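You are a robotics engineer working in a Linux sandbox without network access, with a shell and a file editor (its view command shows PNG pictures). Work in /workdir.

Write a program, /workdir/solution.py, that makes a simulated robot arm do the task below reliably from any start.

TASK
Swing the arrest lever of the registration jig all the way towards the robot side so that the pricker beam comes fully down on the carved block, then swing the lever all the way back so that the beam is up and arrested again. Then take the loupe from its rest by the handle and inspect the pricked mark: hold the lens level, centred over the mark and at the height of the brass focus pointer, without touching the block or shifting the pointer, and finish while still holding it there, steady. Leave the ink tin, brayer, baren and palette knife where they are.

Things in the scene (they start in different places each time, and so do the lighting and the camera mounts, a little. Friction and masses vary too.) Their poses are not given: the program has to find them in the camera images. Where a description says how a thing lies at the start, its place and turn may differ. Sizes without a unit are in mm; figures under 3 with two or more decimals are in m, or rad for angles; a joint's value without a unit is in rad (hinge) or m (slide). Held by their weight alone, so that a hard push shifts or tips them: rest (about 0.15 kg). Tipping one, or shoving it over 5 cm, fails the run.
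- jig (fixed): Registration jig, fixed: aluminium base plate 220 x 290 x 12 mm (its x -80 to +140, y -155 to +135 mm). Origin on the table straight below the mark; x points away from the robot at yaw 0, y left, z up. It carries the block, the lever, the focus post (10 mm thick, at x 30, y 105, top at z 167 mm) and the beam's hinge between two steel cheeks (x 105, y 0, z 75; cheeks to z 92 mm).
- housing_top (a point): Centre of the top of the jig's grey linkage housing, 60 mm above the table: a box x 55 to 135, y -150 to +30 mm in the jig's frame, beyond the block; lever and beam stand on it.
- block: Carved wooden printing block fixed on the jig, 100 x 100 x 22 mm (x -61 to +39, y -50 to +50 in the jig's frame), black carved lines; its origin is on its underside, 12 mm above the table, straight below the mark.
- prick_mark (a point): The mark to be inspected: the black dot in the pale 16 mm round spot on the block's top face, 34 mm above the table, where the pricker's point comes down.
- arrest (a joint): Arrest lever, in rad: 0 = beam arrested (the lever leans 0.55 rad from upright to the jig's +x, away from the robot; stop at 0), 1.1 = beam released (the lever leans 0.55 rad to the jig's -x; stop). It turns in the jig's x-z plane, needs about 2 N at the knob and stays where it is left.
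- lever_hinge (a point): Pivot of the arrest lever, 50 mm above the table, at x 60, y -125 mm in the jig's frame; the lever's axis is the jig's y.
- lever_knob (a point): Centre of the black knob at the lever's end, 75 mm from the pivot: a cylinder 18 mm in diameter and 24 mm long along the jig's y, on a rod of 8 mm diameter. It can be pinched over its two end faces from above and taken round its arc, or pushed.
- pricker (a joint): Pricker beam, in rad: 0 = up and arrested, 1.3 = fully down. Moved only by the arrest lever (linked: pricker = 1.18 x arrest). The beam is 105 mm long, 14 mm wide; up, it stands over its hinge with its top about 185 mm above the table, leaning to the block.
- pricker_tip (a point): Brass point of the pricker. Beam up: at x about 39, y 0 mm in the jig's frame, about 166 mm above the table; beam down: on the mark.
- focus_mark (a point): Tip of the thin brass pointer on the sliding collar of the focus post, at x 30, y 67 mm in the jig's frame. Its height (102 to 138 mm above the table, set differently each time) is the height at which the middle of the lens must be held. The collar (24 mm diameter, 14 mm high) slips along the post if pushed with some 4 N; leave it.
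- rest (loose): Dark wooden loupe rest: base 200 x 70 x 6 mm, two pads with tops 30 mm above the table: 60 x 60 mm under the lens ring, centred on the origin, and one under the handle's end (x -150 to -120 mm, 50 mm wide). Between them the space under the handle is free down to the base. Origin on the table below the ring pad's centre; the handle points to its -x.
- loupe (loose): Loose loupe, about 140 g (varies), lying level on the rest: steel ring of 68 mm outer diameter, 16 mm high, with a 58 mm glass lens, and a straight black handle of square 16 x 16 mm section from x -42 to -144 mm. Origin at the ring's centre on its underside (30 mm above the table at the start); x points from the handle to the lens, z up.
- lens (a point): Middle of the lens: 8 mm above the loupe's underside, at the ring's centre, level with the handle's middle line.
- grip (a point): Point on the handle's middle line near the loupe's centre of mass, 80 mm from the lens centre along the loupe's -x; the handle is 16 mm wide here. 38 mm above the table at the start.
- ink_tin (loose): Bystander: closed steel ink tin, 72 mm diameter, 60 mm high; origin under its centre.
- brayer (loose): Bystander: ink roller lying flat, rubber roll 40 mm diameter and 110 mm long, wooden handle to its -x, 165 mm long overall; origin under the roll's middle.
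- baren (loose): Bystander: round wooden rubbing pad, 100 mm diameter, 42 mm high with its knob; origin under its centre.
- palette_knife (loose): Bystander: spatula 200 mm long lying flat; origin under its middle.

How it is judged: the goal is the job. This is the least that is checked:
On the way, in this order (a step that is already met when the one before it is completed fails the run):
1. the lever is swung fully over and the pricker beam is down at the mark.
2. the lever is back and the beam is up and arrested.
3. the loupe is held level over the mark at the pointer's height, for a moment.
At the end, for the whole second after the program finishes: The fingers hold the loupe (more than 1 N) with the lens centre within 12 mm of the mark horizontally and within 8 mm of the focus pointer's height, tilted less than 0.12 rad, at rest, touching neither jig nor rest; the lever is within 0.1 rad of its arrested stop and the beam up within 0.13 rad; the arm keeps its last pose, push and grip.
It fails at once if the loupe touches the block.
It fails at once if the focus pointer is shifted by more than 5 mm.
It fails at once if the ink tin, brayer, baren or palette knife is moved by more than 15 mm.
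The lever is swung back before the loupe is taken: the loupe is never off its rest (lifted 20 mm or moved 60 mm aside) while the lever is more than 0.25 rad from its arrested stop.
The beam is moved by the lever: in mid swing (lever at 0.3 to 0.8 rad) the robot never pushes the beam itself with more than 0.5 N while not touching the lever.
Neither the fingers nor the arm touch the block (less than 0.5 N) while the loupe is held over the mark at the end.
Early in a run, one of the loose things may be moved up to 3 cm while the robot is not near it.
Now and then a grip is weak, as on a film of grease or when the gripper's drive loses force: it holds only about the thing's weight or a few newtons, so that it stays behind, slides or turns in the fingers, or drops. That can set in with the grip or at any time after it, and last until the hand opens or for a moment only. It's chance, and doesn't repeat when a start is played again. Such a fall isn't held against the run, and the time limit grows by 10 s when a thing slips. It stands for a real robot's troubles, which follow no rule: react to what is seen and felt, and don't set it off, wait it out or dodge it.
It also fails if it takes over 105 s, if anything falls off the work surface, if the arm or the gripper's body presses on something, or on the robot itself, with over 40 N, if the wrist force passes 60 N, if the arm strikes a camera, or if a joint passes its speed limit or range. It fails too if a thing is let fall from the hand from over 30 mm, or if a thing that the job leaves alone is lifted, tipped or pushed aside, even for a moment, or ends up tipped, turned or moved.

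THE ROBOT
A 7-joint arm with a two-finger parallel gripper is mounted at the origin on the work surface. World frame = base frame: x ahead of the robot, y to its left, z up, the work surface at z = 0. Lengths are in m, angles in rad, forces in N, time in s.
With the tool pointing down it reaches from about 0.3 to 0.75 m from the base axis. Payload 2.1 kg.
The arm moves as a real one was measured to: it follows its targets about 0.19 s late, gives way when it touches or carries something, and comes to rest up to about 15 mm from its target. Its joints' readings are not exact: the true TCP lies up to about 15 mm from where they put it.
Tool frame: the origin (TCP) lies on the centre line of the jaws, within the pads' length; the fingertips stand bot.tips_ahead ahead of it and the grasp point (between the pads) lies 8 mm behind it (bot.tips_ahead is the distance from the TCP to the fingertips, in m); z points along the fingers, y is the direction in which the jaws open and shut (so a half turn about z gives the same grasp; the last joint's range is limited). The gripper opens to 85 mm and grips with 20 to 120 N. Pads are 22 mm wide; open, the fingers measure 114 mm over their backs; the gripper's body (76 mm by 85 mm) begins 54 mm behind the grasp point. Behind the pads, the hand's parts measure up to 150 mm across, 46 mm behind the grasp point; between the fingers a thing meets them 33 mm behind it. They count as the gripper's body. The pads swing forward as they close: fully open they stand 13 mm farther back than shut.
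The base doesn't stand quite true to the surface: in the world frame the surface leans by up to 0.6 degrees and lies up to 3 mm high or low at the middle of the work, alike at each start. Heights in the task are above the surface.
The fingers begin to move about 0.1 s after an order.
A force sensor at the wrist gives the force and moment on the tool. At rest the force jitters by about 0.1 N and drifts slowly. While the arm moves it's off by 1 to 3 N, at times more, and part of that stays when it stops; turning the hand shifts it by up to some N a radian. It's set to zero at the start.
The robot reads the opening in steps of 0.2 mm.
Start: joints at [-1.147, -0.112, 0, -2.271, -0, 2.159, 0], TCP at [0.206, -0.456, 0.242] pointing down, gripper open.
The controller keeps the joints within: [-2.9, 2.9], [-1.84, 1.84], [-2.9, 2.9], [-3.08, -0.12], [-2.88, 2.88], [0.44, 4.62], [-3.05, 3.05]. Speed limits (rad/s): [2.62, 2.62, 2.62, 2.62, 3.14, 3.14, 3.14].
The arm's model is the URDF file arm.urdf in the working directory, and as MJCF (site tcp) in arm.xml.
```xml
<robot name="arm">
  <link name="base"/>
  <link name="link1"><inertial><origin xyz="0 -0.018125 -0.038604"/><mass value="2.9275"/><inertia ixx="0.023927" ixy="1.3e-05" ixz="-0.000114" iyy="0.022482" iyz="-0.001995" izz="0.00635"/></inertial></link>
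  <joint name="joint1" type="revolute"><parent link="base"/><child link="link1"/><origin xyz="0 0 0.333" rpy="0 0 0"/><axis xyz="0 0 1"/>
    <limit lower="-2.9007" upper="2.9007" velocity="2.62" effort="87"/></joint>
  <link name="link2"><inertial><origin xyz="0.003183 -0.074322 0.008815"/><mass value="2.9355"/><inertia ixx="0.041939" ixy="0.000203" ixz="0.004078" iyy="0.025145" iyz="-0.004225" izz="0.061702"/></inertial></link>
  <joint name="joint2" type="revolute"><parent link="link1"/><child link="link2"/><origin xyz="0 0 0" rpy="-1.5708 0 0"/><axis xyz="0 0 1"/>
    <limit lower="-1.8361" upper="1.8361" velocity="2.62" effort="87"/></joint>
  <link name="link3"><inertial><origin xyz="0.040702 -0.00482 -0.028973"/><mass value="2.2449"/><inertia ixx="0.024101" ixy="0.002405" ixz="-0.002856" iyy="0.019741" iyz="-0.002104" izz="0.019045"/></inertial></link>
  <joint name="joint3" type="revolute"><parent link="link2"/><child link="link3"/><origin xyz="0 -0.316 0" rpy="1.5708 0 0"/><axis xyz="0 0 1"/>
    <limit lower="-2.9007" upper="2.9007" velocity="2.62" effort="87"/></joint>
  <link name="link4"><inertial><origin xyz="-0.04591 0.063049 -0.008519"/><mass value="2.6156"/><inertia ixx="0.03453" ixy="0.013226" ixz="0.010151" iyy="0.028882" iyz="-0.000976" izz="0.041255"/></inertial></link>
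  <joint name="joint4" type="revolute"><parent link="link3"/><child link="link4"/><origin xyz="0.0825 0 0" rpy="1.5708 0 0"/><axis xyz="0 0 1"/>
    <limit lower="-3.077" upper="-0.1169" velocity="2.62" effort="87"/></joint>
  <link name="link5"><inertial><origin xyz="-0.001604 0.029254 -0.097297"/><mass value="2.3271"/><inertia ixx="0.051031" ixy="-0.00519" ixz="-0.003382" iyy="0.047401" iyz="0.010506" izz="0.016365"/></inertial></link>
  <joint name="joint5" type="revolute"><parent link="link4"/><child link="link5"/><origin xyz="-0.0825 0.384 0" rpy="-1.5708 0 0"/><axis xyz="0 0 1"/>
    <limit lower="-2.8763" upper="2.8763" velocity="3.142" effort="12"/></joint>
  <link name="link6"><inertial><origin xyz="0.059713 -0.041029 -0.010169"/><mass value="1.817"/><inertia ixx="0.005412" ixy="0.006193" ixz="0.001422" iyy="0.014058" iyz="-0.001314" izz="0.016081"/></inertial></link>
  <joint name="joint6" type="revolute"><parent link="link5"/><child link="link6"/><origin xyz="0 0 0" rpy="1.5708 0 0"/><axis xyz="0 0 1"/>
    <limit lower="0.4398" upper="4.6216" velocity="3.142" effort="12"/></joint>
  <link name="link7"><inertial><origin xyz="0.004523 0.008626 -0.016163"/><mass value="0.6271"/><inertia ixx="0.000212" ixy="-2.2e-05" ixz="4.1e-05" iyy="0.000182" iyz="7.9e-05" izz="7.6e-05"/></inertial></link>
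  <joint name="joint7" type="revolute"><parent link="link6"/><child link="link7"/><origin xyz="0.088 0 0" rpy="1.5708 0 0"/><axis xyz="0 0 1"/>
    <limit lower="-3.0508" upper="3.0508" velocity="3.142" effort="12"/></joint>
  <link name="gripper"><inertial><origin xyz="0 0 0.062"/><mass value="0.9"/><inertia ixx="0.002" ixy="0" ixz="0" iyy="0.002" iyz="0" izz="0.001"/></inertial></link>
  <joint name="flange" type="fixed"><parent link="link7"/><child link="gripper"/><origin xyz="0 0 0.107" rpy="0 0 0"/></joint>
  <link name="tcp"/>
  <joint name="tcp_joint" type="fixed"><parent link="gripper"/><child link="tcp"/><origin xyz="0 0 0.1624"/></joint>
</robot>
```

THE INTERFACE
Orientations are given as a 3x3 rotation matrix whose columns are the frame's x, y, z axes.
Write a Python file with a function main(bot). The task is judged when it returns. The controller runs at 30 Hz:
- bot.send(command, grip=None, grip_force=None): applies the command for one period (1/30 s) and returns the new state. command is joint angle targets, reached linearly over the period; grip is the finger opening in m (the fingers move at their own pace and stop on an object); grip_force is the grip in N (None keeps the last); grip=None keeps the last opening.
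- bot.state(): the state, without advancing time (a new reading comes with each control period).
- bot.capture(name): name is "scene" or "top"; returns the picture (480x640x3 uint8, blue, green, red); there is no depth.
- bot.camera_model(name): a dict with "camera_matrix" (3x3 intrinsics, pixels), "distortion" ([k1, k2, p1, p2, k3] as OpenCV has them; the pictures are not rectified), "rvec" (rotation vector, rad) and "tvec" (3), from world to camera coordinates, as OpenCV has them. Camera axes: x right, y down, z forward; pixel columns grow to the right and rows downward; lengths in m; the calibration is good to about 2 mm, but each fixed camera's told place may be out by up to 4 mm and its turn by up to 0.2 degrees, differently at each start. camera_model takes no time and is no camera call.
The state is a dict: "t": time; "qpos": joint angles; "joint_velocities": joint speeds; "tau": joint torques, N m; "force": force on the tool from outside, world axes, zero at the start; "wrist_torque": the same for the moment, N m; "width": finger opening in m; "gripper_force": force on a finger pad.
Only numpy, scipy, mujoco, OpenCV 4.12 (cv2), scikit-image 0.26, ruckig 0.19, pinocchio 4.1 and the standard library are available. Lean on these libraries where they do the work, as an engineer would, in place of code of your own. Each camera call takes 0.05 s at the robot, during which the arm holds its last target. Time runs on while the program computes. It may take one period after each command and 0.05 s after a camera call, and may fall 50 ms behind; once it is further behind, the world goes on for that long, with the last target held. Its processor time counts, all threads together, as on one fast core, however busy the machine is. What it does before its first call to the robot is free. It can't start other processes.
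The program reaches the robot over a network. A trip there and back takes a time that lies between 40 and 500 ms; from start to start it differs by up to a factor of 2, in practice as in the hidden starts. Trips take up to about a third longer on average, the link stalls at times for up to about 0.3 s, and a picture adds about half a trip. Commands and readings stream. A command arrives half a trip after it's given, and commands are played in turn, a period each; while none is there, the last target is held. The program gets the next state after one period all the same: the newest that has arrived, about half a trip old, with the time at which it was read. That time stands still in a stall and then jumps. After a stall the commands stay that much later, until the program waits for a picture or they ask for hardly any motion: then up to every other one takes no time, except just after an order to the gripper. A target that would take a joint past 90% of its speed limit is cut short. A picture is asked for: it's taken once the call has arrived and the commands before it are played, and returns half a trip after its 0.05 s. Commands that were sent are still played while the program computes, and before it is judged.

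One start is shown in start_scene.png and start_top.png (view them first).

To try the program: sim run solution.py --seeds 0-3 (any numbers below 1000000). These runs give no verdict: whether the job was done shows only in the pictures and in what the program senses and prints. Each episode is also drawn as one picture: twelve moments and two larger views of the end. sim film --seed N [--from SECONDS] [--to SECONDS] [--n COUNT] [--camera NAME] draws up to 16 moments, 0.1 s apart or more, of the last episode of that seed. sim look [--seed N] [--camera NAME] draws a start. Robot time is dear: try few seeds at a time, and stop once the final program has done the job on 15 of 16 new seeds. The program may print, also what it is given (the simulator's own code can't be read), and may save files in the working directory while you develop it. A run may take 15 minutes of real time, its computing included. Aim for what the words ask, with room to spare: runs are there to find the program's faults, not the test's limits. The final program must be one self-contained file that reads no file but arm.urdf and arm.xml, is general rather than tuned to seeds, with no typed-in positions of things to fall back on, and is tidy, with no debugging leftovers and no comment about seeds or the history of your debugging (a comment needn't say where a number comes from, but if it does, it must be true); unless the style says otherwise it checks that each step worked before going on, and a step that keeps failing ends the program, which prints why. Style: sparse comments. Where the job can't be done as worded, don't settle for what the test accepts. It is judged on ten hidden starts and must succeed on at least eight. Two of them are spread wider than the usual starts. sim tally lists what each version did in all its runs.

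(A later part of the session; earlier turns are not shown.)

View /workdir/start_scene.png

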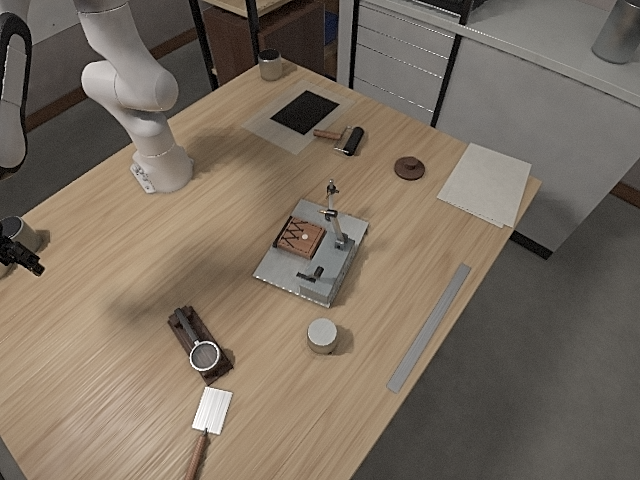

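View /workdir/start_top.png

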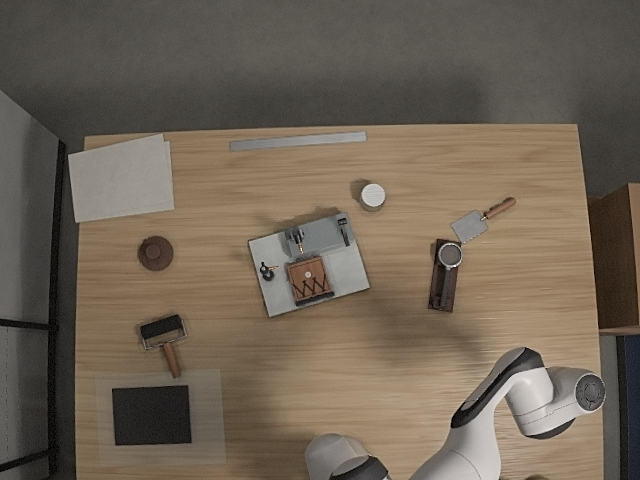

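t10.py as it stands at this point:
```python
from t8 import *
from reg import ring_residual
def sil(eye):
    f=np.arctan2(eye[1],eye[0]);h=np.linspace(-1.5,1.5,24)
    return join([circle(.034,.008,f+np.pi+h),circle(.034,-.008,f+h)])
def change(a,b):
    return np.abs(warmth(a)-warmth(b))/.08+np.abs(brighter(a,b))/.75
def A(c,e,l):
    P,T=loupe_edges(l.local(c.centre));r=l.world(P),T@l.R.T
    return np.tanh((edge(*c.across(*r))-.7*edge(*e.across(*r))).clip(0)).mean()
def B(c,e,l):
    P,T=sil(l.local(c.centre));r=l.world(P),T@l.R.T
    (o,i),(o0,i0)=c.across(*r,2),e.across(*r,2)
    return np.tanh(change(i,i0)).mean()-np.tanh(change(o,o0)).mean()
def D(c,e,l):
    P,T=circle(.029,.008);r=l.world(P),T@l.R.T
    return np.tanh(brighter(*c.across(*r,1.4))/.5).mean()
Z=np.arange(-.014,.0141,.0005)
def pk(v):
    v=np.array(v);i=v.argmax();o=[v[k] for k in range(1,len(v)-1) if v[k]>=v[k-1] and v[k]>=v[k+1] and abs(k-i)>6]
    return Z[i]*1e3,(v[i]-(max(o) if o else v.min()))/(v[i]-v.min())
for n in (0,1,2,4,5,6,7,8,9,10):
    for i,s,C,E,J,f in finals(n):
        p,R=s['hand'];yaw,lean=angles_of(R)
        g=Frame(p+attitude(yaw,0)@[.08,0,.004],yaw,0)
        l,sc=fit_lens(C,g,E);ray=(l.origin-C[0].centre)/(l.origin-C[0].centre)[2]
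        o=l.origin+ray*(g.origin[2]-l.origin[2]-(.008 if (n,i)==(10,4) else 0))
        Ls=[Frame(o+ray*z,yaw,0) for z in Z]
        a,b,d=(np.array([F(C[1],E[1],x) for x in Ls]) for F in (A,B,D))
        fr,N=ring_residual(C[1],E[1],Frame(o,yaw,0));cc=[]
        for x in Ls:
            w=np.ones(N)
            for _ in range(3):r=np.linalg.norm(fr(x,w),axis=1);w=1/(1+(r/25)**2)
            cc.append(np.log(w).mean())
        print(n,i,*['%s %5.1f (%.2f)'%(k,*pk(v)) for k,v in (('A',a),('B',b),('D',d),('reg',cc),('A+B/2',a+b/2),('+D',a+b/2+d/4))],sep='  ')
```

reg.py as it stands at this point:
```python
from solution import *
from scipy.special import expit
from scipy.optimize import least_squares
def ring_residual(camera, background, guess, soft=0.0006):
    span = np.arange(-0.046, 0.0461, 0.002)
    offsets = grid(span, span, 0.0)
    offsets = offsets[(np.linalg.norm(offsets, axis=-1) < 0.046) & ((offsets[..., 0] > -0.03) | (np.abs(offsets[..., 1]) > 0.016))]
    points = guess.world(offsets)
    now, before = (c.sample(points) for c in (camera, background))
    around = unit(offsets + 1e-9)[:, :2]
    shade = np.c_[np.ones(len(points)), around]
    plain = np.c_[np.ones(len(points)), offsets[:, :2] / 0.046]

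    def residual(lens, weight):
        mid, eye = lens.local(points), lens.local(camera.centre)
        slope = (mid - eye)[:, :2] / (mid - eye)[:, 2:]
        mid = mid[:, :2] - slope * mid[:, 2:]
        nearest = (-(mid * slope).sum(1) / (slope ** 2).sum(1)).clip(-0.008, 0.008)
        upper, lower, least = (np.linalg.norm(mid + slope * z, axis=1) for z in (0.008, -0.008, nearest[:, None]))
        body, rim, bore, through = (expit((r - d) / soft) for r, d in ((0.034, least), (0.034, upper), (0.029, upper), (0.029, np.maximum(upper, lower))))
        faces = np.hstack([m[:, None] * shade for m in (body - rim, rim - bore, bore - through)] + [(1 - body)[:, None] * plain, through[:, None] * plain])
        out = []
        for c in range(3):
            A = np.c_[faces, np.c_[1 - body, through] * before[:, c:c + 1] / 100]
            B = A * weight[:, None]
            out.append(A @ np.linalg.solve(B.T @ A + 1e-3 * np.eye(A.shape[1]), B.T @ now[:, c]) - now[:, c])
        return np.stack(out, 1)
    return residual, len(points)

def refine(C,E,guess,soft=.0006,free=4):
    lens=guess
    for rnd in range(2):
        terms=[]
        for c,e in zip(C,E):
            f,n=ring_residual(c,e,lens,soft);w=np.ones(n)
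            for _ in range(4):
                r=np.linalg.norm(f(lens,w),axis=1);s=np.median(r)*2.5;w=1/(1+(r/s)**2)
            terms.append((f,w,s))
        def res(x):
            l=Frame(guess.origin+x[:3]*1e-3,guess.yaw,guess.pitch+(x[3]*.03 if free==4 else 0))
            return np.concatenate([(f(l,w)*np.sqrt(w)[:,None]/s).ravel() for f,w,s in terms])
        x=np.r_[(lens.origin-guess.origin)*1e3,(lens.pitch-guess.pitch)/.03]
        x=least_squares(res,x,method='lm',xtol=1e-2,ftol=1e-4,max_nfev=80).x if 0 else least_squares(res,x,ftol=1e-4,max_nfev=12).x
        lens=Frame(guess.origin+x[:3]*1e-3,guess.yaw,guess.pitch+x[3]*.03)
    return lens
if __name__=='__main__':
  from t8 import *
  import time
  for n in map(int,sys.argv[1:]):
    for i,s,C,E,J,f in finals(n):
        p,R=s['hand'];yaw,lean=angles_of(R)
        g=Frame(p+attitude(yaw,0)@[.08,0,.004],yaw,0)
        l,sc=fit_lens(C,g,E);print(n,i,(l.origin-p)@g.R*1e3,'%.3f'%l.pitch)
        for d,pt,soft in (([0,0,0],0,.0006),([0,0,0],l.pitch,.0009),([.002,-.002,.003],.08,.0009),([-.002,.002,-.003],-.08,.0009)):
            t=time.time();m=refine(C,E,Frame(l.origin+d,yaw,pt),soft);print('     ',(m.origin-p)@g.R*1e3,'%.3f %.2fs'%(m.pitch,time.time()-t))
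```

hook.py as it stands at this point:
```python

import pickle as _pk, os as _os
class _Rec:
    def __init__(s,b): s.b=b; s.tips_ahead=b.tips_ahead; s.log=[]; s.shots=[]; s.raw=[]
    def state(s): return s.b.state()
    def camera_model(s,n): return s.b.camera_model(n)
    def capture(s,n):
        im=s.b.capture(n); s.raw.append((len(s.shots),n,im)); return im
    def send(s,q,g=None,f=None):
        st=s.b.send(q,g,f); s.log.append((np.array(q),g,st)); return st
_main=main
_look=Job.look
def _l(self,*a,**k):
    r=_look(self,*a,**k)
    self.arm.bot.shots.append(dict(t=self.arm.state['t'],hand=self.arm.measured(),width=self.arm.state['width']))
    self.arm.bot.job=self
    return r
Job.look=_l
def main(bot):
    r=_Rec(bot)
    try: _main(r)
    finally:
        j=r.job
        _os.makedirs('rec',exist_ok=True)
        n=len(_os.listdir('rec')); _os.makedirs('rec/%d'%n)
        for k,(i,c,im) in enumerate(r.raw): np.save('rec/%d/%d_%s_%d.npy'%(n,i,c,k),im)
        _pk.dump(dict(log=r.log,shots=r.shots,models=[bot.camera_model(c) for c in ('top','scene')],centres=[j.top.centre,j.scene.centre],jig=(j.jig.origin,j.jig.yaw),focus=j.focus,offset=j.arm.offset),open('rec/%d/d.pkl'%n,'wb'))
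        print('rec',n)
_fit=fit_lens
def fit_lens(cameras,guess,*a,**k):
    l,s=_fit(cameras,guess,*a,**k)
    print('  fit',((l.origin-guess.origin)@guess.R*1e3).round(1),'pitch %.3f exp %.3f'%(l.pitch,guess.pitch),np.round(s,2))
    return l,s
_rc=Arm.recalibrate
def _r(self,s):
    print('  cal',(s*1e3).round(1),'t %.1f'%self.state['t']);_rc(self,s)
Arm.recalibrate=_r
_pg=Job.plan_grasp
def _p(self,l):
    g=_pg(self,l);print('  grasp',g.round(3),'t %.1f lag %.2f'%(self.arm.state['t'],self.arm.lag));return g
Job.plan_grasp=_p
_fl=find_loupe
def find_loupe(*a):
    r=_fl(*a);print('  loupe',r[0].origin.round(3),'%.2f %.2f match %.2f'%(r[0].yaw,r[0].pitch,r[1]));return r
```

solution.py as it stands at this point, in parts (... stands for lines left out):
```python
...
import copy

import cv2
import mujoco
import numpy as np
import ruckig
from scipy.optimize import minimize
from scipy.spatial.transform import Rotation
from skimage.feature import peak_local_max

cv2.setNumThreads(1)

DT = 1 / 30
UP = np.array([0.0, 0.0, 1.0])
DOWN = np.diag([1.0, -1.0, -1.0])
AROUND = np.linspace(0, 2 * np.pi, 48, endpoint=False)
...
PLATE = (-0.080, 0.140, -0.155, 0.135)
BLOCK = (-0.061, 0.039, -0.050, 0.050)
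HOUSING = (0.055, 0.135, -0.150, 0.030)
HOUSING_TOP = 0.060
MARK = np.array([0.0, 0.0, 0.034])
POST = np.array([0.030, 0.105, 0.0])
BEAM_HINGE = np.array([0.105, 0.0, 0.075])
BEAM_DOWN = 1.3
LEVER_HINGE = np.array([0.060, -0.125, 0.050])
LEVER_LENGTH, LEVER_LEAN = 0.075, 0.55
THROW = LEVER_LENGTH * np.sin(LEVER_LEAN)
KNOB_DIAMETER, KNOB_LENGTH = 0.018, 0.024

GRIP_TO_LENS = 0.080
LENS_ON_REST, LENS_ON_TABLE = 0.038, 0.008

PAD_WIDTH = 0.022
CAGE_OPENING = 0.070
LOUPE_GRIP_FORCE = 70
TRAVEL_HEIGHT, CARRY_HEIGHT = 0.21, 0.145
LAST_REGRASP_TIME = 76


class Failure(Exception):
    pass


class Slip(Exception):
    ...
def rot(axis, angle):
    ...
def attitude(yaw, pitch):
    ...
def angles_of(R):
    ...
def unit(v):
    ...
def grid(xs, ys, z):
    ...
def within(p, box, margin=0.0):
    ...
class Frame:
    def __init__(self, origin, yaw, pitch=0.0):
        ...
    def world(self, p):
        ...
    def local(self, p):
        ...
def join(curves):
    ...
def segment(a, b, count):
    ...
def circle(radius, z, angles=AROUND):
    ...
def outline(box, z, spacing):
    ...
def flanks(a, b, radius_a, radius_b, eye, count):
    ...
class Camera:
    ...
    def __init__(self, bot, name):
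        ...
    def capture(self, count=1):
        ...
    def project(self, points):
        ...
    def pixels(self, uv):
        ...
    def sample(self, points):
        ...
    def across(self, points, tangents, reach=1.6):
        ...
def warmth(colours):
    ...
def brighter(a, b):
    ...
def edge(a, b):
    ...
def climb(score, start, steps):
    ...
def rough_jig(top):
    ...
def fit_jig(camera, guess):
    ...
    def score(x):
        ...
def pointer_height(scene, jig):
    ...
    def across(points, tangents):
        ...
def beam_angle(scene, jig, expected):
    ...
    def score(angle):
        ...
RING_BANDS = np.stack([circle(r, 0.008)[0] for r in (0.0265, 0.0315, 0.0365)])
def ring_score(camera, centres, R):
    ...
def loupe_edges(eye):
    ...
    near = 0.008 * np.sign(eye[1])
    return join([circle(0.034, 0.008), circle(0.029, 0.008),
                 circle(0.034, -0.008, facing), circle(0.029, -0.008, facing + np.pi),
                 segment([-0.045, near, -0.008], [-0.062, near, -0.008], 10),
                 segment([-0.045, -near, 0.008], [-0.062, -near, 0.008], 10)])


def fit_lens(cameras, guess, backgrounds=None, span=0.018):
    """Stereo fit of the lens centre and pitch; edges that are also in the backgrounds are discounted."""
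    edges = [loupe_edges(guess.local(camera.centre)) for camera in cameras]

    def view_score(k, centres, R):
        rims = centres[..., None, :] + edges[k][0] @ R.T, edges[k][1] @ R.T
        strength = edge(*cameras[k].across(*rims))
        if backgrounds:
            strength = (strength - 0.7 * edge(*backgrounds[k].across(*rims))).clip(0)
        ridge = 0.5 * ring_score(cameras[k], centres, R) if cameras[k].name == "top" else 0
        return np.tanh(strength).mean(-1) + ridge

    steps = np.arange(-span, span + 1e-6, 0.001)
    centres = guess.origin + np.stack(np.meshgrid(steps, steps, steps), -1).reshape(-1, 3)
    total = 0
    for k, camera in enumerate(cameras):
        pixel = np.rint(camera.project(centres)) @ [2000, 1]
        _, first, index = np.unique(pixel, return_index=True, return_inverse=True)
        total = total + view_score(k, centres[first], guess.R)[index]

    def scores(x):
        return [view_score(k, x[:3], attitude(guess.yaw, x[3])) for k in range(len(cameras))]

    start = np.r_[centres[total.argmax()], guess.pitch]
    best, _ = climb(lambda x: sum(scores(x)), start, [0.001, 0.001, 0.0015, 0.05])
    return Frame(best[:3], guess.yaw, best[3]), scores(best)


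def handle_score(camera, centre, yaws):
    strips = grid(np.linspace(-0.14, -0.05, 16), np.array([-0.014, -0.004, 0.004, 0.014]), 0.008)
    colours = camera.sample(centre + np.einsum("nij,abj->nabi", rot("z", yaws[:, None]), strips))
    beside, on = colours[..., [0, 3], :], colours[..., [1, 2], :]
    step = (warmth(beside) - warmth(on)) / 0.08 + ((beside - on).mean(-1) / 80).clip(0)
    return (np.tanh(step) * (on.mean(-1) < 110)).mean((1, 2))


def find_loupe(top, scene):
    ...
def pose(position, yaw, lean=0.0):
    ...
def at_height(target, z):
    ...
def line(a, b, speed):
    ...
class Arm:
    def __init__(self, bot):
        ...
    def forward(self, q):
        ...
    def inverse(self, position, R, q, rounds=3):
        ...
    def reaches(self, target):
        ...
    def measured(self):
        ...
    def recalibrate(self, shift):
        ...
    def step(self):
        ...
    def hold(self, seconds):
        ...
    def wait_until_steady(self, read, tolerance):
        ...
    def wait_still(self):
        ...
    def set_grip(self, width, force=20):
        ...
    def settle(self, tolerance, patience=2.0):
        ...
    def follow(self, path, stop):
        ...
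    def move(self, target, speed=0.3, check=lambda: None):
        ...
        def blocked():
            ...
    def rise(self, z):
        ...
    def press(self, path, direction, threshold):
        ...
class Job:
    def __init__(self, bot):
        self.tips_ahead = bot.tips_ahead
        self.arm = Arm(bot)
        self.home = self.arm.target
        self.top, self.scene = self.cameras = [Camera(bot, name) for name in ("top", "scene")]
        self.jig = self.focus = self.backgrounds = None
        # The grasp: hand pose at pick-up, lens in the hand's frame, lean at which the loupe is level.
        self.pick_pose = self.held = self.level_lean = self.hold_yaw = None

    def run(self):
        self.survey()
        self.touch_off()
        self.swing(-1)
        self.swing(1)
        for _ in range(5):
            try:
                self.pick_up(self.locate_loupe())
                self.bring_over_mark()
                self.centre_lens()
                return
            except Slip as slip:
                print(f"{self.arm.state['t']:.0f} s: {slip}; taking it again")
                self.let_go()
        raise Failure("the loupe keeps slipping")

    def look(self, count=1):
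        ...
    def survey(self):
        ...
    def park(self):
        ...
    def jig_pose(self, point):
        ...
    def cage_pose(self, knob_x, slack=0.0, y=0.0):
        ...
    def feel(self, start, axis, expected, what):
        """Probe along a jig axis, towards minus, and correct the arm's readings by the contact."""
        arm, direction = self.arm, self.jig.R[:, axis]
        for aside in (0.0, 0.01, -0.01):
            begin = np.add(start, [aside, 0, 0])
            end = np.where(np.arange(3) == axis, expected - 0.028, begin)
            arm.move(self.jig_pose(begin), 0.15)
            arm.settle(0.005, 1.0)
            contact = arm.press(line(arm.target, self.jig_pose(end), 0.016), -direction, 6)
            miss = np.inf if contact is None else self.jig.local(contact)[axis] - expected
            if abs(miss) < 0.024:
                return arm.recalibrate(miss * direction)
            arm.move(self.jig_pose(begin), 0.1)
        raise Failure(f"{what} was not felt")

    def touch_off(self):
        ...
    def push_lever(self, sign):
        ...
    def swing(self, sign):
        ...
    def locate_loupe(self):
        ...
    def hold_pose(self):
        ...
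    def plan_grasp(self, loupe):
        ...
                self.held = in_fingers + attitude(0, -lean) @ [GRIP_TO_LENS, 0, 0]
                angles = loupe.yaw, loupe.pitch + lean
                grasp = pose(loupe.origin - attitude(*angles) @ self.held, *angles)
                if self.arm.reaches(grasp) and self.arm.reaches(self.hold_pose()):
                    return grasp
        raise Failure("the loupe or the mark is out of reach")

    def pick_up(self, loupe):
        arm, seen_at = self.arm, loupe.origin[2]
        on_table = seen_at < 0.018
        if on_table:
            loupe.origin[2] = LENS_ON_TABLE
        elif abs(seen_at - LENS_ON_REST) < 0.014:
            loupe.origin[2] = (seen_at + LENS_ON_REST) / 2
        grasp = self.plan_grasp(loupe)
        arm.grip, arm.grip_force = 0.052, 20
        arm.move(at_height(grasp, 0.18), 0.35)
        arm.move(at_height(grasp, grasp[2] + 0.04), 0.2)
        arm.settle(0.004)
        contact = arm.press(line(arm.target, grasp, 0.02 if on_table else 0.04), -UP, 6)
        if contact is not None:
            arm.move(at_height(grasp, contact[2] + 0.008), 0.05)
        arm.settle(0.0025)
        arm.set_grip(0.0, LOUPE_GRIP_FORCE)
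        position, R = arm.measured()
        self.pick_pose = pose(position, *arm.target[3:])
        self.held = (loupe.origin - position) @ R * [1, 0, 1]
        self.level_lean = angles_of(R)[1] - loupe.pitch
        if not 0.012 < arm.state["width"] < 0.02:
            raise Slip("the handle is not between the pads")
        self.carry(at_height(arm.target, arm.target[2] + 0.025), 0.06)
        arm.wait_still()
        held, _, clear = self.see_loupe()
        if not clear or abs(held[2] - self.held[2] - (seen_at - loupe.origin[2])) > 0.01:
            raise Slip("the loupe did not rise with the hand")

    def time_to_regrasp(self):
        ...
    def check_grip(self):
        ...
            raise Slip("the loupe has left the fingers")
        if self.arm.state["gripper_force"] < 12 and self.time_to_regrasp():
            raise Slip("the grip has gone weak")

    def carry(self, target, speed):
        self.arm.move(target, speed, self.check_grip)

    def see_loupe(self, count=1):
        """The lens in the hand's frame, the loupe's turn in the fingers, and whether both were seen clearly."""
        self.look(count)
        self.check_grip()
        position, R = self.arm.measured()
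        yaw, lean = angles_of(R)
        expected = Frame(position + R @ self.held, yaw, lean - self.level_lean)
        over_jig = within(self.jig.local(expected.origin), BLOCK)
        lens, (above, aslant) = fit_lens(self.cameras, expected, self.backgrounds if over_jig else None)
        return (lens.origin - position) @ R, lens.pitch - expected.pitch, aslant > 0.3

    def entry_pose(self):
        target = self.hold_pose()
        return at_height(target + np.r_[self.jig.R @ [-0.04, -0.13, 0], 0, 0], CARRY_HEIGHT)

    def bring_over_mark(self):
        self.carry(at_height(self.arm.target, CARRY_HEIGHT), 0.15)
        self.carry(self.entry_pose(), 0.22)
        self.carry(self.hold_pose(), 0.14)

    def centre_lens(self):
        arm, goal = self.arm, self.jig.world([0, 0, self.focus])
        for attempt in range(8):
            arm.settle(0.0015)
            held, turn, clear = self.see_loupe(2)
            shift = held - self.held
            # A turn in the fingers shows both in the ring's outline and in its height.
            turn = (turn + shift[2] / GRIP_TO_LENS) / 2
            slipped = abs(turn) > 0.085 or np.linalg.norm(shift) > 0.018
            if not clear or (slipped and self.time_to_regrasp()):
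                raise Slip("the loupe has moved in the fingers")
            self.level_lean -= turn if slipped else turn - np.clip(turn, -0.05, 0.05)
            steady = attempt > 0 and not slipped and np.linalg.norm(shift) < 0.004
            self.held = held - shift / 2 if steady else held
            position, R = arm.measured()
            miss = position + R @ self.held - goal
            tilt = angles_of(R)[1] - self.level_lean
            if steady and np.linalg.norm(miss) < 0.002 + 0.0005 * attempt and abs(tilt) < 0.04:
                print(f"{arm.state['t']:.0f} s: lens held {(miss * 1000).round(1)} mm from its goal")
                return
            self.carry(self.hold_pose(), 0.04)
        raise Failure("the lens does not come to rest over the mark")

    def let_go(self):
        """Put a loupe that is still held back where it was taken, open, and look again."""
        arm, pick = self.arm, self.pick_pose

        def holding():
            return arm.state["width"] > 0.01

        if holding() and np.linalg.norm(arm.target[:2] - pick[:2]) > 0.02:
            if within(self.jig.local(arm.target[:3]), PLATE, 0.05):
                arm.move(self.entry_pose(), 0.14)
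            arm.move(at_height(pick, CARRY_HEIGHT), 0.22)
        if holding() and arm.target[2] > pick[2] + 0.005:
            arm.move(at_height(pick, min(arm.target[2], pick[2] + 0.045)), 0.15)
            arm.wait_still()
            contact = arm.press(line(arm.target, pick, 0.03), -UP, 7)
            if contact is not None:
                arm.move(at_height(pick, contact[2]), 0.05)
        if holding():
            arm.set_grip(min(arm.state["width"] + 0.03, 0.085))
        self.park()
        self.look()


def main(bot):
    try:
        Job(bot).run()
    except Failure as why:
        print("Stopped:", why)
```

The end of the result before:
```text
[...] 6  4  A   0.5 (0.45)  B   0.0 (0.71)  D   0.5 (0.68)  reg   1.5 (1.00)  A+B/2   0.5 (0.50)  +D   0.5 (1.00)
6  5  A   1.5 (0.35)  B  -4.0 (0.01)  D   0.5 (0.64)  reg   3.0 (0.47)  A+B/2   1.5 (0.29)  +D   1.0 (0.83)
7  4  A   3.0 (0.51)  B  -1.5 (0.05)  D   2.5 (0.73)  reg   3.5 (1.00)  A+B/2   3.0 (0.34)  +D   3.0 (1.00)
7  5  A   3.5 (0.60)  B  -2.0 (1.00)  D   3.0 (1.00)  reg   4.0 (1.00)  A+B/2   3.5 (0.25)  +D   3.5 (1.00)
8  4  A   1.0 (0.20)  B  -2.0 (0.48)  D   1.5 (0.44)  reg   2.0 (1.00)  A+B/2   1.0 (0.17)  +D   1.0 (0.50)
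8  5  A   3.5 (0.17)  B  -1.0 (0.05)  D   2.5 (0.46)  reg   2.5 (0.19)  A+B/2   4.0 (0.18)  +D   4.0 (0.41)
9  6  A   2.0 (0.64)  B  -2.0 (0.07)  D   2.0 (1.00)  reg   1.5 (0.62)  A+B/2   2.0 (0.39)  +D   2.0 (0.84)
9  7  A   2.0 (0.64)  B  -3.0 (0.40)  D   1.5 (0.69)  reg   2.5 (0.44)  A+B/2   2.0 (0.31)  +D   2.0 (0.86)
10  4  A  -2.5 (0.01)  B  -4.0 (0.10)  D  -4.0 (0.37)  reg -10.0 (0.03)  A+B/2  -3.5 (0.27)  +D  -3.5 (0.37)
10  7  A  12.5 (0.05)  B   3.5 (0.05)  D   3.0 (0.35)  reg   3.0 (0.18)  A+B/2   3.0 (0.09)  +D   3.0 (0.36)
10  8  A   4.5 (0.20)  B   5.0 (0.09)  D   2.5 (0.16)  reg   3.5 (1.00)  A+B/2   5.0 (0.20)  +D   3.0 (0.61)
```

```bash
cd /workdir; python - <<'E'
s=open('t10.py').read()
s=s[:s.index("        Ls=[")]+'''        fr,N=ring_residual(C[1],E[1],Frame(o,yaw,0))
        def reg(x):
            w=np.ones(N)
            for _ in range(3):r=np.linalg.norm(fr(x,w),axis=1);w=1/(1+(r/25)**2)
            return np.log(w).mean()
        Ls=[Frame(o+ray*z,yaw,0) for z in Z]
        a,d=(np.array([F(C[1],E[1],x) for x in Ls]) for F in (A,D));c=np.array([reg(x) for x in Ls])
        zs=lambda v:v/v.std()
        z=Z[(zs(a)+zs(c)).argmax()];PP=np.arange(-.3,.301,.01)
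        Ls=[Frame(o+ray*z,yaw,x) for x in PP]
        pa=np.array([A(C[1],E[1],x) for x in Ls]);pc=np.array([reg(x) for x in Ls])
        print(n,i,'std %.3f %.3f'%(a.std(),c.std()),*['%s %5.1f (%.2f)'%(k,*pk(v)) for k,v in (('A+reg',zs(a)+zs(c)),('+D',zs(a)+zs(c)+.5*zs(d)))],'pitch %.2f %.2f %.2f'%tuple(PP[v.argmax()] for v in (pa,pc,zs(pa)+zs(pc))),sep='  ')
'''
open('t11.py','w').write(s)
E
OMP_NUM_THREADS=1 python t11.py
```

```text
0  8  std 0.086 0.296  A+reg   0.5 (0.35)  +D   0.5 (0.52)  pitch -0.05 -0.03 -0.04
1  8  std 0.055 0.085  A+reg   0.5 (0.43)  +D   1.0 (0.25)  pitch -0.09 -0.06 -0.06
2  8  std 0.074 0.297  A+reg   7.0 (0.60)  +D   7.0 (0.77)  pitch 0.00 -0.03 -0.01
4  4  std 0.044 0.090  A+reg  -3.0 (1.00)  +D   0.5 (0.05)  pitch -0.05 -0.12 -0.07
4  7  std 0.043 0.081  A+reg  -2.0 (0.14)  +D   3.0 (0.06)  pitch -0.06 -0.10 -0.08
4  8  std 0.042 0.101  A+reg  -3.5 (0.07)  +D   0.5 (0.81)  pitch -0.08 -0.09 -0.08
5  4  std 0.039 0.075  A+reg  -1.0 (0.50)  +D  -1.0 (0.52)  pitch -0.04 0.01 0.00
5  5  std 0.036 0.078  A+reg  -1.5 (0.39)  +D  -1.5 (0.45)  pitch -0.03 -0.02 -0.03
6  4  std 0.049 0.066  A+reg   1.0 (0.58)  +D   1.0 (1.00)  pitch -0.05 -0.01 -0.04
6  5  std 0.050 0.062  A+reg   1.5 (0.48)  +D   1.5 (0.58)  pitch -0.02 -0.04 -0.03
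7  4  std 0.068 0.090  A+reg   3.0 (0.55)  +D   3.0 (0.64)  pitch 0.00 0.01 0.00
7  5  std 0.060 0.084  A+reg   4.0 (0.56)  +D   3.5 (0.63)  pitch -0.02 -0.01 -0.02
8  4  std 0.042 0.065  A+reg   1.0 (0.28)  +D   1.0 (0.45)  pitch -0.08 -0.10 -0.08
8  5  std 0.047 0.061  A+reg   3.5 (0.27)  +D   3.5 (0.47)  pitch -0.06 -0.09 -0.08
9  6  std 0.057 0.124  A+reg   2.0 (0.69)  +D   2.0 (0.77)  pitch -0.05 -0.04 -0.05
9  7  std 0.047 0.083  A+reg   2.0 (0.56)  +D   2.0 (0.65)  pitch -0.04 -0.04 -0.04
10  4  std 0.033 0.094  A+reg  -2.5 (0.28)  +D  -2.5 (0.31)  pitch -0.24 -0.24 -0.24
10  7  std 0.043 0.071  A+reg   3.0 (0.07)  +D   3.0 (0.16)  pitch -0.05 -0.01 -0.04
10  8  std 0.048 0.049  A+reg   3.5 (0.20)  +D   3.5 (0.41)  pitch -0.04 0.10 -0.03
```

```bash
cd /workdir; python - <<'E'
s=open('solution.py').read()
def rep(a,b):
    global s
    assert s.count(a)==1,(s.count(a),a)
    s=s.replace(a,b)
def between(a,b,new):
    global s
    i=s.index(a);j=s.index(b,i);s=s[:i]+new+s[j:]
rep("from skimage","from scipy.special import expit\nfrom skimage")
between("def fit_lens","def handle_score",'''def rim_score(camera, background, edges, centres, R):
    """Edge strength along the model; edges that are also in the background are discounted."""
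    rims = centres[..., None, :] + edges[0] @ R.T, edges[1] @ R.T
    strength = edge(*camera.across(*rims))
    if background:
        strength = (strength - 0.7 * edge(*background.across(*rims))).clip(0)
    return np.tanh(strength).mean(-1)


def fit_lens(cameras, guess, backgrounds=(None, None), span=0.018):
    """Stereo fit of the lens centre; also returns the oblique camera's edge score."""
    edges = [loupe_edges(guess.local(camera.centre)) for camera in cameras]

    def score(k, centres):
        ridge = 0.5 * ring_score(cameras[k], centres, guess.R) if cameras[k].name == "top" else 0
        return rim_score(cameras[k], backgrounds[k], edges[k], centres, guess.R) + ridge

    steps = np.arange(-span, span + 1e-6, 0.001)
    centres = guess.origin + np.stack(np.meshgrid(steps, steps, steps), -1).reshape(-1, 3)
    total = 0
    for k, camera in enumerate(cameras):
        pixel = np.rint(camera.project(centres)) @ [2000, 1]
        _, first, index = np.unique(pixel, return_index=True, return_inverse=True)
        total = total + score(k, centres[first])[index]
    best, _ = climb(lambda c: score(0, c) + score(1, c), centres[total.argmax()], [0.001] * 3)
    return Frame(best, guess.yaw, guess.pitch), score(1, best)


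def face_scores(camera, background, lenses):
    """How well each pose explains the picture as smoothly shaded ring faces in front of the background."""
    span = np.arange(-0.046, 0.0461, 0.002)
    patch = grid(span, span, 0.0)
    on_handle = (patch[..., 0] < -0.03) & (np.abs(patch[..., 1]) < 0.016)
    patch = patch[(np.linalg.norm(patch, axis=-1) < 0.046) & ~on_handle]
    points = lenses[len(lenses) // 2].world(patch)
    now, before = camera.sample(points).T[..., None], background.sample(points).T[..., None] / 100
    curved, flat = (np.c_[np.ones(len(patch)), v[:, :2]] for v in (unit(patch + 1e-9), patch / 0.046))
    scores = []
    for lens in lenses:
        at = lens.local(points)
        ray = at - lens.local(camera.centre)
        slope = ray[:, :2] / ray[:, 2:]
        middle = at[:, :2] - slope * at[:, 2:]
        nearest = (-(middle * slope).sum(1) / (slope ** 2).sum(1)).clip(-0.008, 0.008)[:, None]
        upper, lower, least = (np.linalg.norm(middle + slope * z, axis=1) for z in (0.008, -0.008, nearest))
        body, rim, bore, glass = (expit(inside / 0.0006)[:, None] for inside in
                                  (0.034 - least, 0.034 - upper, 0.029 - upper, 0.029 - np.maximum(upper, lower)))
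        faces = np.hstack([(body - rim) * curved, (rim - bore) * curved, (bore - glass) * curved,
                           (1 - body) * flat, glass * flat])
        A = np.concatenate([np.tile(faces, (3, 1, 1)), (1 - body) * before, glass * before], -1)
        weight = np.ones(len(patch))
        for _ in range(3):
            weighted = A.transpose(0, 2, 1) * weight
            error = A @ np.linalg.solve(weighted @ A + 1e-3 * np.eye(A.shape[-1]), weighted @ now) - now
            weight = 1 / (1 + (error[..., 0] ** 2).sum(0) / 25 ** 2)
        scores.append(np.log(weight).mean())
    return np.array(scores)


def refine_lens(top, scene, background, lens, expected_z):
    """Settle the height (along the top camera's ray), then the pitch, from the oblique view."""
    edges = loupe_edges(lens.local(scene.centre))

    def best(candidates, penalty=0.0):
        rims = np.array([rim_score(scene, background, edges, c.origin, c.R) for c in candidates])
        faces = face_scores(scene, background, candidates)
        return candidates[np.argmax(rims / rims.std() + faces / faces.std() - penalty)]

    ray = (lens.origin - top.centre) / (lens.origin - top.centre)[2]
    rises = np.arange(-0.012, 0.0121, 0.00075)
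    lens = best([Frame(lens.origin + rise * ray, lens.yaw, lens.pitch) for rise in rises],
                np.abs(lens.origin[2] + rises - expected_z) / 0.025)
    return best([Frame(lens.origin, lens.yaw, lens.pitch + turn) for turn in np.arange(-0.3, 0.301, 0.025)])


''')
rep("expected - 0.028, begin","expected - 0.04, begin")
rep("-direction, 6)","-direction, 5)")
rep("LOUPE_GRIP_FORCE = 70","LOUPE_GRIP_FORCE, MOST_GRIP_FORCE = 60, 120\nLOUPE_OPENING = 0.052")
rep("LAST_REGRASP_TIME = 76","TIME_LIMIT = 105")
between("        for _ in range(5):\n            try:","    def look",'''        in_place = False
        for _ in range(6):
            try:
                if not in_place:
                    self.reach_for(self.locate_loupe())
                self.pick_up()
                self.bring_over_mark()
                self.centre_lens()
                return
            except Slip as slip:
                print(f"{self.arm.state['t']:.0f} s: {slip}; taking it again")
                in_place = self.put_back()
        raise Failure("the loupe keeps slipping")

''')
rep("""        # The grasp: hand pose at pick-up, lens in the hand's frame, lean at which the loupe is level.
        self.pick_pose = self.held = self.level_lean = self.hold_yaw = None
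""","""        self.loupe = self.seen_too_high = self.grasp = self.hold_yaw = None
        self.held = None  # the lens in the hand's frame
        self.level_lean = None  # the hand's lean at which the loupe is level
""")
between("    def pick_up","    def carry",'''    def reach_for(self, loupe):
        arm, seen_at = self.arm, loupe.origin[2]
        on_table = seen_at < 0.018
        nominal = LENS_ON_TABLE if on_table else LENS_ON_REST
        if abs(seen_at - nominal) < 0.014:
            loupe.origin[2] = (seen_at + nominal) / 2
        self.loupe, self.seen_too_high = loupe, seen_at - loupe.origin[2]
        grasp = self.plan_grasp(loupe)
        arm.grip, arm.grip_force = LOUPE_OPENING, 20
        arm.move(at_height(grasp, TRAVEL_HEIGHT - 0.02), 0.35)
        arm.move(at_height(grasp, grasp[2] + (0.03 if on_table else 0.04)), 0.2)
        arm.settle(0.004)
        contact = arm.press(line(arm.target, grasp, 0.02 if on_table else 0.04), -UP, 5)
        self.grasp = grasp if contact is None else at_height(grasp, contact[2] + 0.007)

    def pick_up(self):
        arm = self.arm
        arm.move(self.grasp, 0.05)
        arm.settle(0.0025)
        arm.set_grip(0.0, LOUPE_GRIP_FORCE)
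        position, R = arm.measured()
        self.held = (self.loupe.origin - position) @ R * [1, 0, 1]
        self.level_lean = angles_of(R)[1] - self.loupe.pitch
        if not 0.012 < arm.state["width"] < 0.02:
            raise Slip("the handle is not between the pads")
        self.check_grip()
        self.carry(at_height(arm.target, arm.target[2] + 0.025), 0.06)
        arm.wait_still()
        self.look()
        self.check_grip()
        expected = self.expected_lens()
        lens, match = fit_lens(self.cameras, expected)
        if match < 0.4 or abs(lens.origin[2] - self.seen_too_high - expected.origin[2]) > 0.01:
            raise Slip("the loupe did not rise with the hand")

    def holding(self):
        return self.arm.state["width"] > 0.01

    def away_from_grasp(self):
        return np.linalg.norm(self.arm.target[:2] - self.grasp[:2]) > 0.02

    def time_to_regrasp(self):
        return self.arm.state["t"] < TIME_LIMIT - (32 if self.away_from_grasp() else 23)

    def check_grip(self):
        if not self.holding():
            raise Slip("the loupe has left the fingers")
        if self.arm.state["gripper_force"] < 0.7 * LOUPE_GRIP_FORCE:
            self.arm.grip_force = MOST_GRIP_FORCE
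            if self.time_to_regrasp():
                raise Slip("the grip has gone weak")

''')
between("    def see_loupe","    def entry_pose",'''    def expected_lens(self):
        position, R = self.arm.measured()
        yaw, lean = angles_of(R)
        return Frame(position + R @ self.held, yaw, lean - self.level_lean)

''')
between("    def centre_lens","def main",'''    def centre_lens(self):
        arm, goal = self.arm, self.jig.world([0, 0, self.focus])
        for attempt in range(8):
            arm.settle(0.0015)
            self.look(2)
            self.check_grip()
            expected = self.expected_lens()
            lens, match = fit_lens(self.cameras, expected, self.backgrounds)
            lens = refine_lens(self.top, self.scene, self.backgrounds[1], lens, expected.origin[2])
            shift = lens.origin - expected.origin
            # A turn in the fingers shows both in the ring's outline and in its height.
            turn = (lens.pitch - expected.pitch + shift[2] / GRIP_TO_LENS) / 2
            slipped = abs(turn) > 0.1 or np.linalg.norm(shift) > 0.018
            if (slipped or match < 0.25) and self.time_to_regrasp():
                raise Slip("the loupe has moved in the fingers")
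            self.level_lean -= turn if slipped else turn - np.clip(turn, -0.06, 0.06)
            steady = attempt > 0 and not slipped and match >= 0.25 and np.linalg.norm(shift) < 0.004
            self.held = self.held + shift @ arm.measured()[1] * (0.5 if steady else 1.0)
            lens = self.expected_lens()
            miss = lens.origin - goal
            allowed = 0.005 if arm.state["t"] > TIME_LIMIT - 8 else 0.002 + 0.0005 * attempt
            if steady and np.linalg.norm(miss) < allowed and abs(lens.pitch) < 0.04:
                arm.hold(0.2)
                self.check_grip()
                print(f"{arm.state['t']:.0f} s: lens held {(miss * 1000).round(1)} mm from its goal")
                return
            self.carry(self.hold_pose(), 0.04)
        raise Failure("the lens does not come to rest over the mark")

    def put_back(self):
        """Set a loupe that is still held down where it lay; returns whether it lies between the open fingers."""
        arm, grasp = self.arm, self.grasp
        if self.holding() and self.away_from_grasp():
            if self.jig.local(arm.target[:3])[1] > self.jig.local(self.entry_pose()[:3])[1]:
                arm.move(self.entry_pose(), 0.2)
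            if self.holding():
                arm.move(at_height(grasp, CARRY_HEIGHT), 0.25)
        if self.holding() and arm.target[2] > grasp[2] + 0.005:
            arm.move(at_height(grasp, min(arm.target[2], grasp[2] + 0.04)), 0.15)
            arm.settle(0.004, 1.0)
            contact = arm.press(line(arm.target, grasp, 0.035), -UP, 6) if self.holding() else None
            if contact is not None:
                arm.move(at_height(grasp, contact[2]), 0.05)
        if self.holding():
            square = arm.state["width"] < 0.02
            arm.set_grip(max(LOUPE_OPENING, min(arm.state["width"] + 0.01, 0.085)))
            self.look()
            lens, match = fit_lens(self.cameras, self.loupe)
            shift = self.loupe.local(lens.origin - self.seen_too_high * UP)
            if square and match > 0.5 and np.all(np.abs(shift) < [0.005, 0.012, 0.006]):
                return True
        self.park()
        self.look()
        return False


''')
open('solution.py','w').write(s)
h=open('hook.py').read()
h=h.replace("'pitch %.3f exp %.3f'%(l.pitch,guess.pitch),np.round(s,2))","'%.2f'%s)")
h+='''_rl=refine_lens
def refine_lens(t,s,b,l,z):
    r=_rl(t,s,b,l,z);print('    refined dz %.1f pitch %.3f'%((r.origin[2]-z)*1e3,r.pitch-l.pitch));return r
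'''
open('hook.py','w').write(h)
E
cat > drop.py <<'E'
_cg=Job.check_grip
_done=[]
def _c(self):
    if not _done and self.away_from_grasp() and self.jig.local(self.arm.target[:3])[1]>DROP_Y:
        _done.append(1);a=self.arm;send=a.bot.send;n=[0]
        def s2(q,g=None,f=None):
            n[0]+=1;return send(q,0.03 if n[0]<10 else g,f)
        a.bot.send=s2;print('  forced drop',a.state['t'])
    _cg(self)
Job.check_grip=_c
E
for p in "26 -0.22" "27 -0.13"; do set -- $p; (cat solution.py hook.py drop.py; echo "DROP_Y=$2") > devdrop.py; sim run devdrop.py --seeds $1; done
```

```text
seed 26: ran (56.62 s, 0.27 s of it while the program computed)
  peaks (forces smoothed over 0.04 s; joint_speed as a share of its limit): {'wrist_N': 12.8, 'joint_speed': 0.57}
  printed:
    mark at [0.55  0.081], pointer at 130.5 mm
      cal [0.  0.  9.9] t 8.3
      cal [  1.4 -11.4  -0. ] t 14.3
      cal [5.7 0.7 0. ] t 21.9
    24 s: lever at its stop, beam seen at 1.23 rad
      cal [2.4 0.3 0. ] t 27.5
    32 s: lever at its stop, beam seen at 0.00 rad
      loupe [ 0.433 -0.236  0.035] 0.22 0.00 match 0.37
      grasp [ 0.358 -0.252  0.029  0.218  0.34 ] t 32.4 lag 0.49
      fit [ 0.5 -2.3 -1.3] 0.74
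      forced drop 44.5417
    45 s: the grip has gone weak; taking it again
      loupe [0.508 0.036 0.023] -1.18 0.00 match 0.22
      loupe [0.508 0.036 0.024] -1.18 0.00 match 0.23
      loupe [0.508 0.036 0.023] -1.18 0.00 match 0.23
    Stopped: the loupe was not found
    rec 11
seed 26 drawn, picture: /workdir/pics/film_34_26.png
1 run
seed 27: ran (105.44 s, 1.66 s of it while the program computed)
  peaks (forces smoothed over 0.04 s; joint_speed as a share of its limit): {'wrist_N': 11.94, 'joint_speed': 0.45}
  printed:
    mark at [0.585 0.049], pointer at 125.5 mm
      cal [ 0.  -0.   9.9] t 9.1
      cal [-0.5 -7.8 -0. ] t 15.0
      cal [ 0.6 -0.  -0. ] t 23.1
    25 s: lever at its stop, beam seen at 1.25 rad
      cal [ 2.  -0.1 -0. ] t 28.8
    34 s: lever at its stop, beam seen at 0.03 rad
      loupe [ 0.57  -0.177  0.037] 0.10 0.00 match 0.76
      grasp [ 0.493 -0.185  0.03   0.098  0.34 ] t 34.1 lag 0.59
      fit [ 0.8 -4.1  0.2] 0.69
      forced drop 47.6167
    48 s: the grip has gone weak; taking it again
      loupe [ 0.525 -0.064  0.02 ] 0.26 0.00 match 0.47
      grasp [ 0.45  -0.084  0.013  0.258  0.34 ] t 51.8 lag 0.59
      fit [ 0.6 -4.5  3.4] 0.42
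      fit [ 2.8 -9.1 -4.9] 0.36
        refined dz -0.4 pitch 0.075
      fit [-0.1  0.2  1.6] 0.36
        refined dz -4.4 pitch -0.050
      fit [ 0.5  0.2 -0.3] 0.36
        refined dz 5.0 pitch 0.025
      fit [-0.6 -0.4  1.9] 0.36
        refined dz -4.1 pitch -0.075
      fit [-1.1  0.   5.2] 0.35
        refined dz 5.2 pitch 0.000
      fit [ 1.3  0.4 -5.3] 0.35
        refined dz -5.3 pitch -0.025
      fit [ 0.2 -0.2 -0.7] 0.35
        refined dz 5.3 pitch 0.025
      fit [ 1.1 -0.5 -5.7] 0.35
        refined dz -0.5 pitch 0.025
    104 s: lens held [-2.5 -1.  -1.2] mm from its goal
    rec 12
seed 27 drawn, picture: /workdir/pics/film_35_27.png
1 run
```

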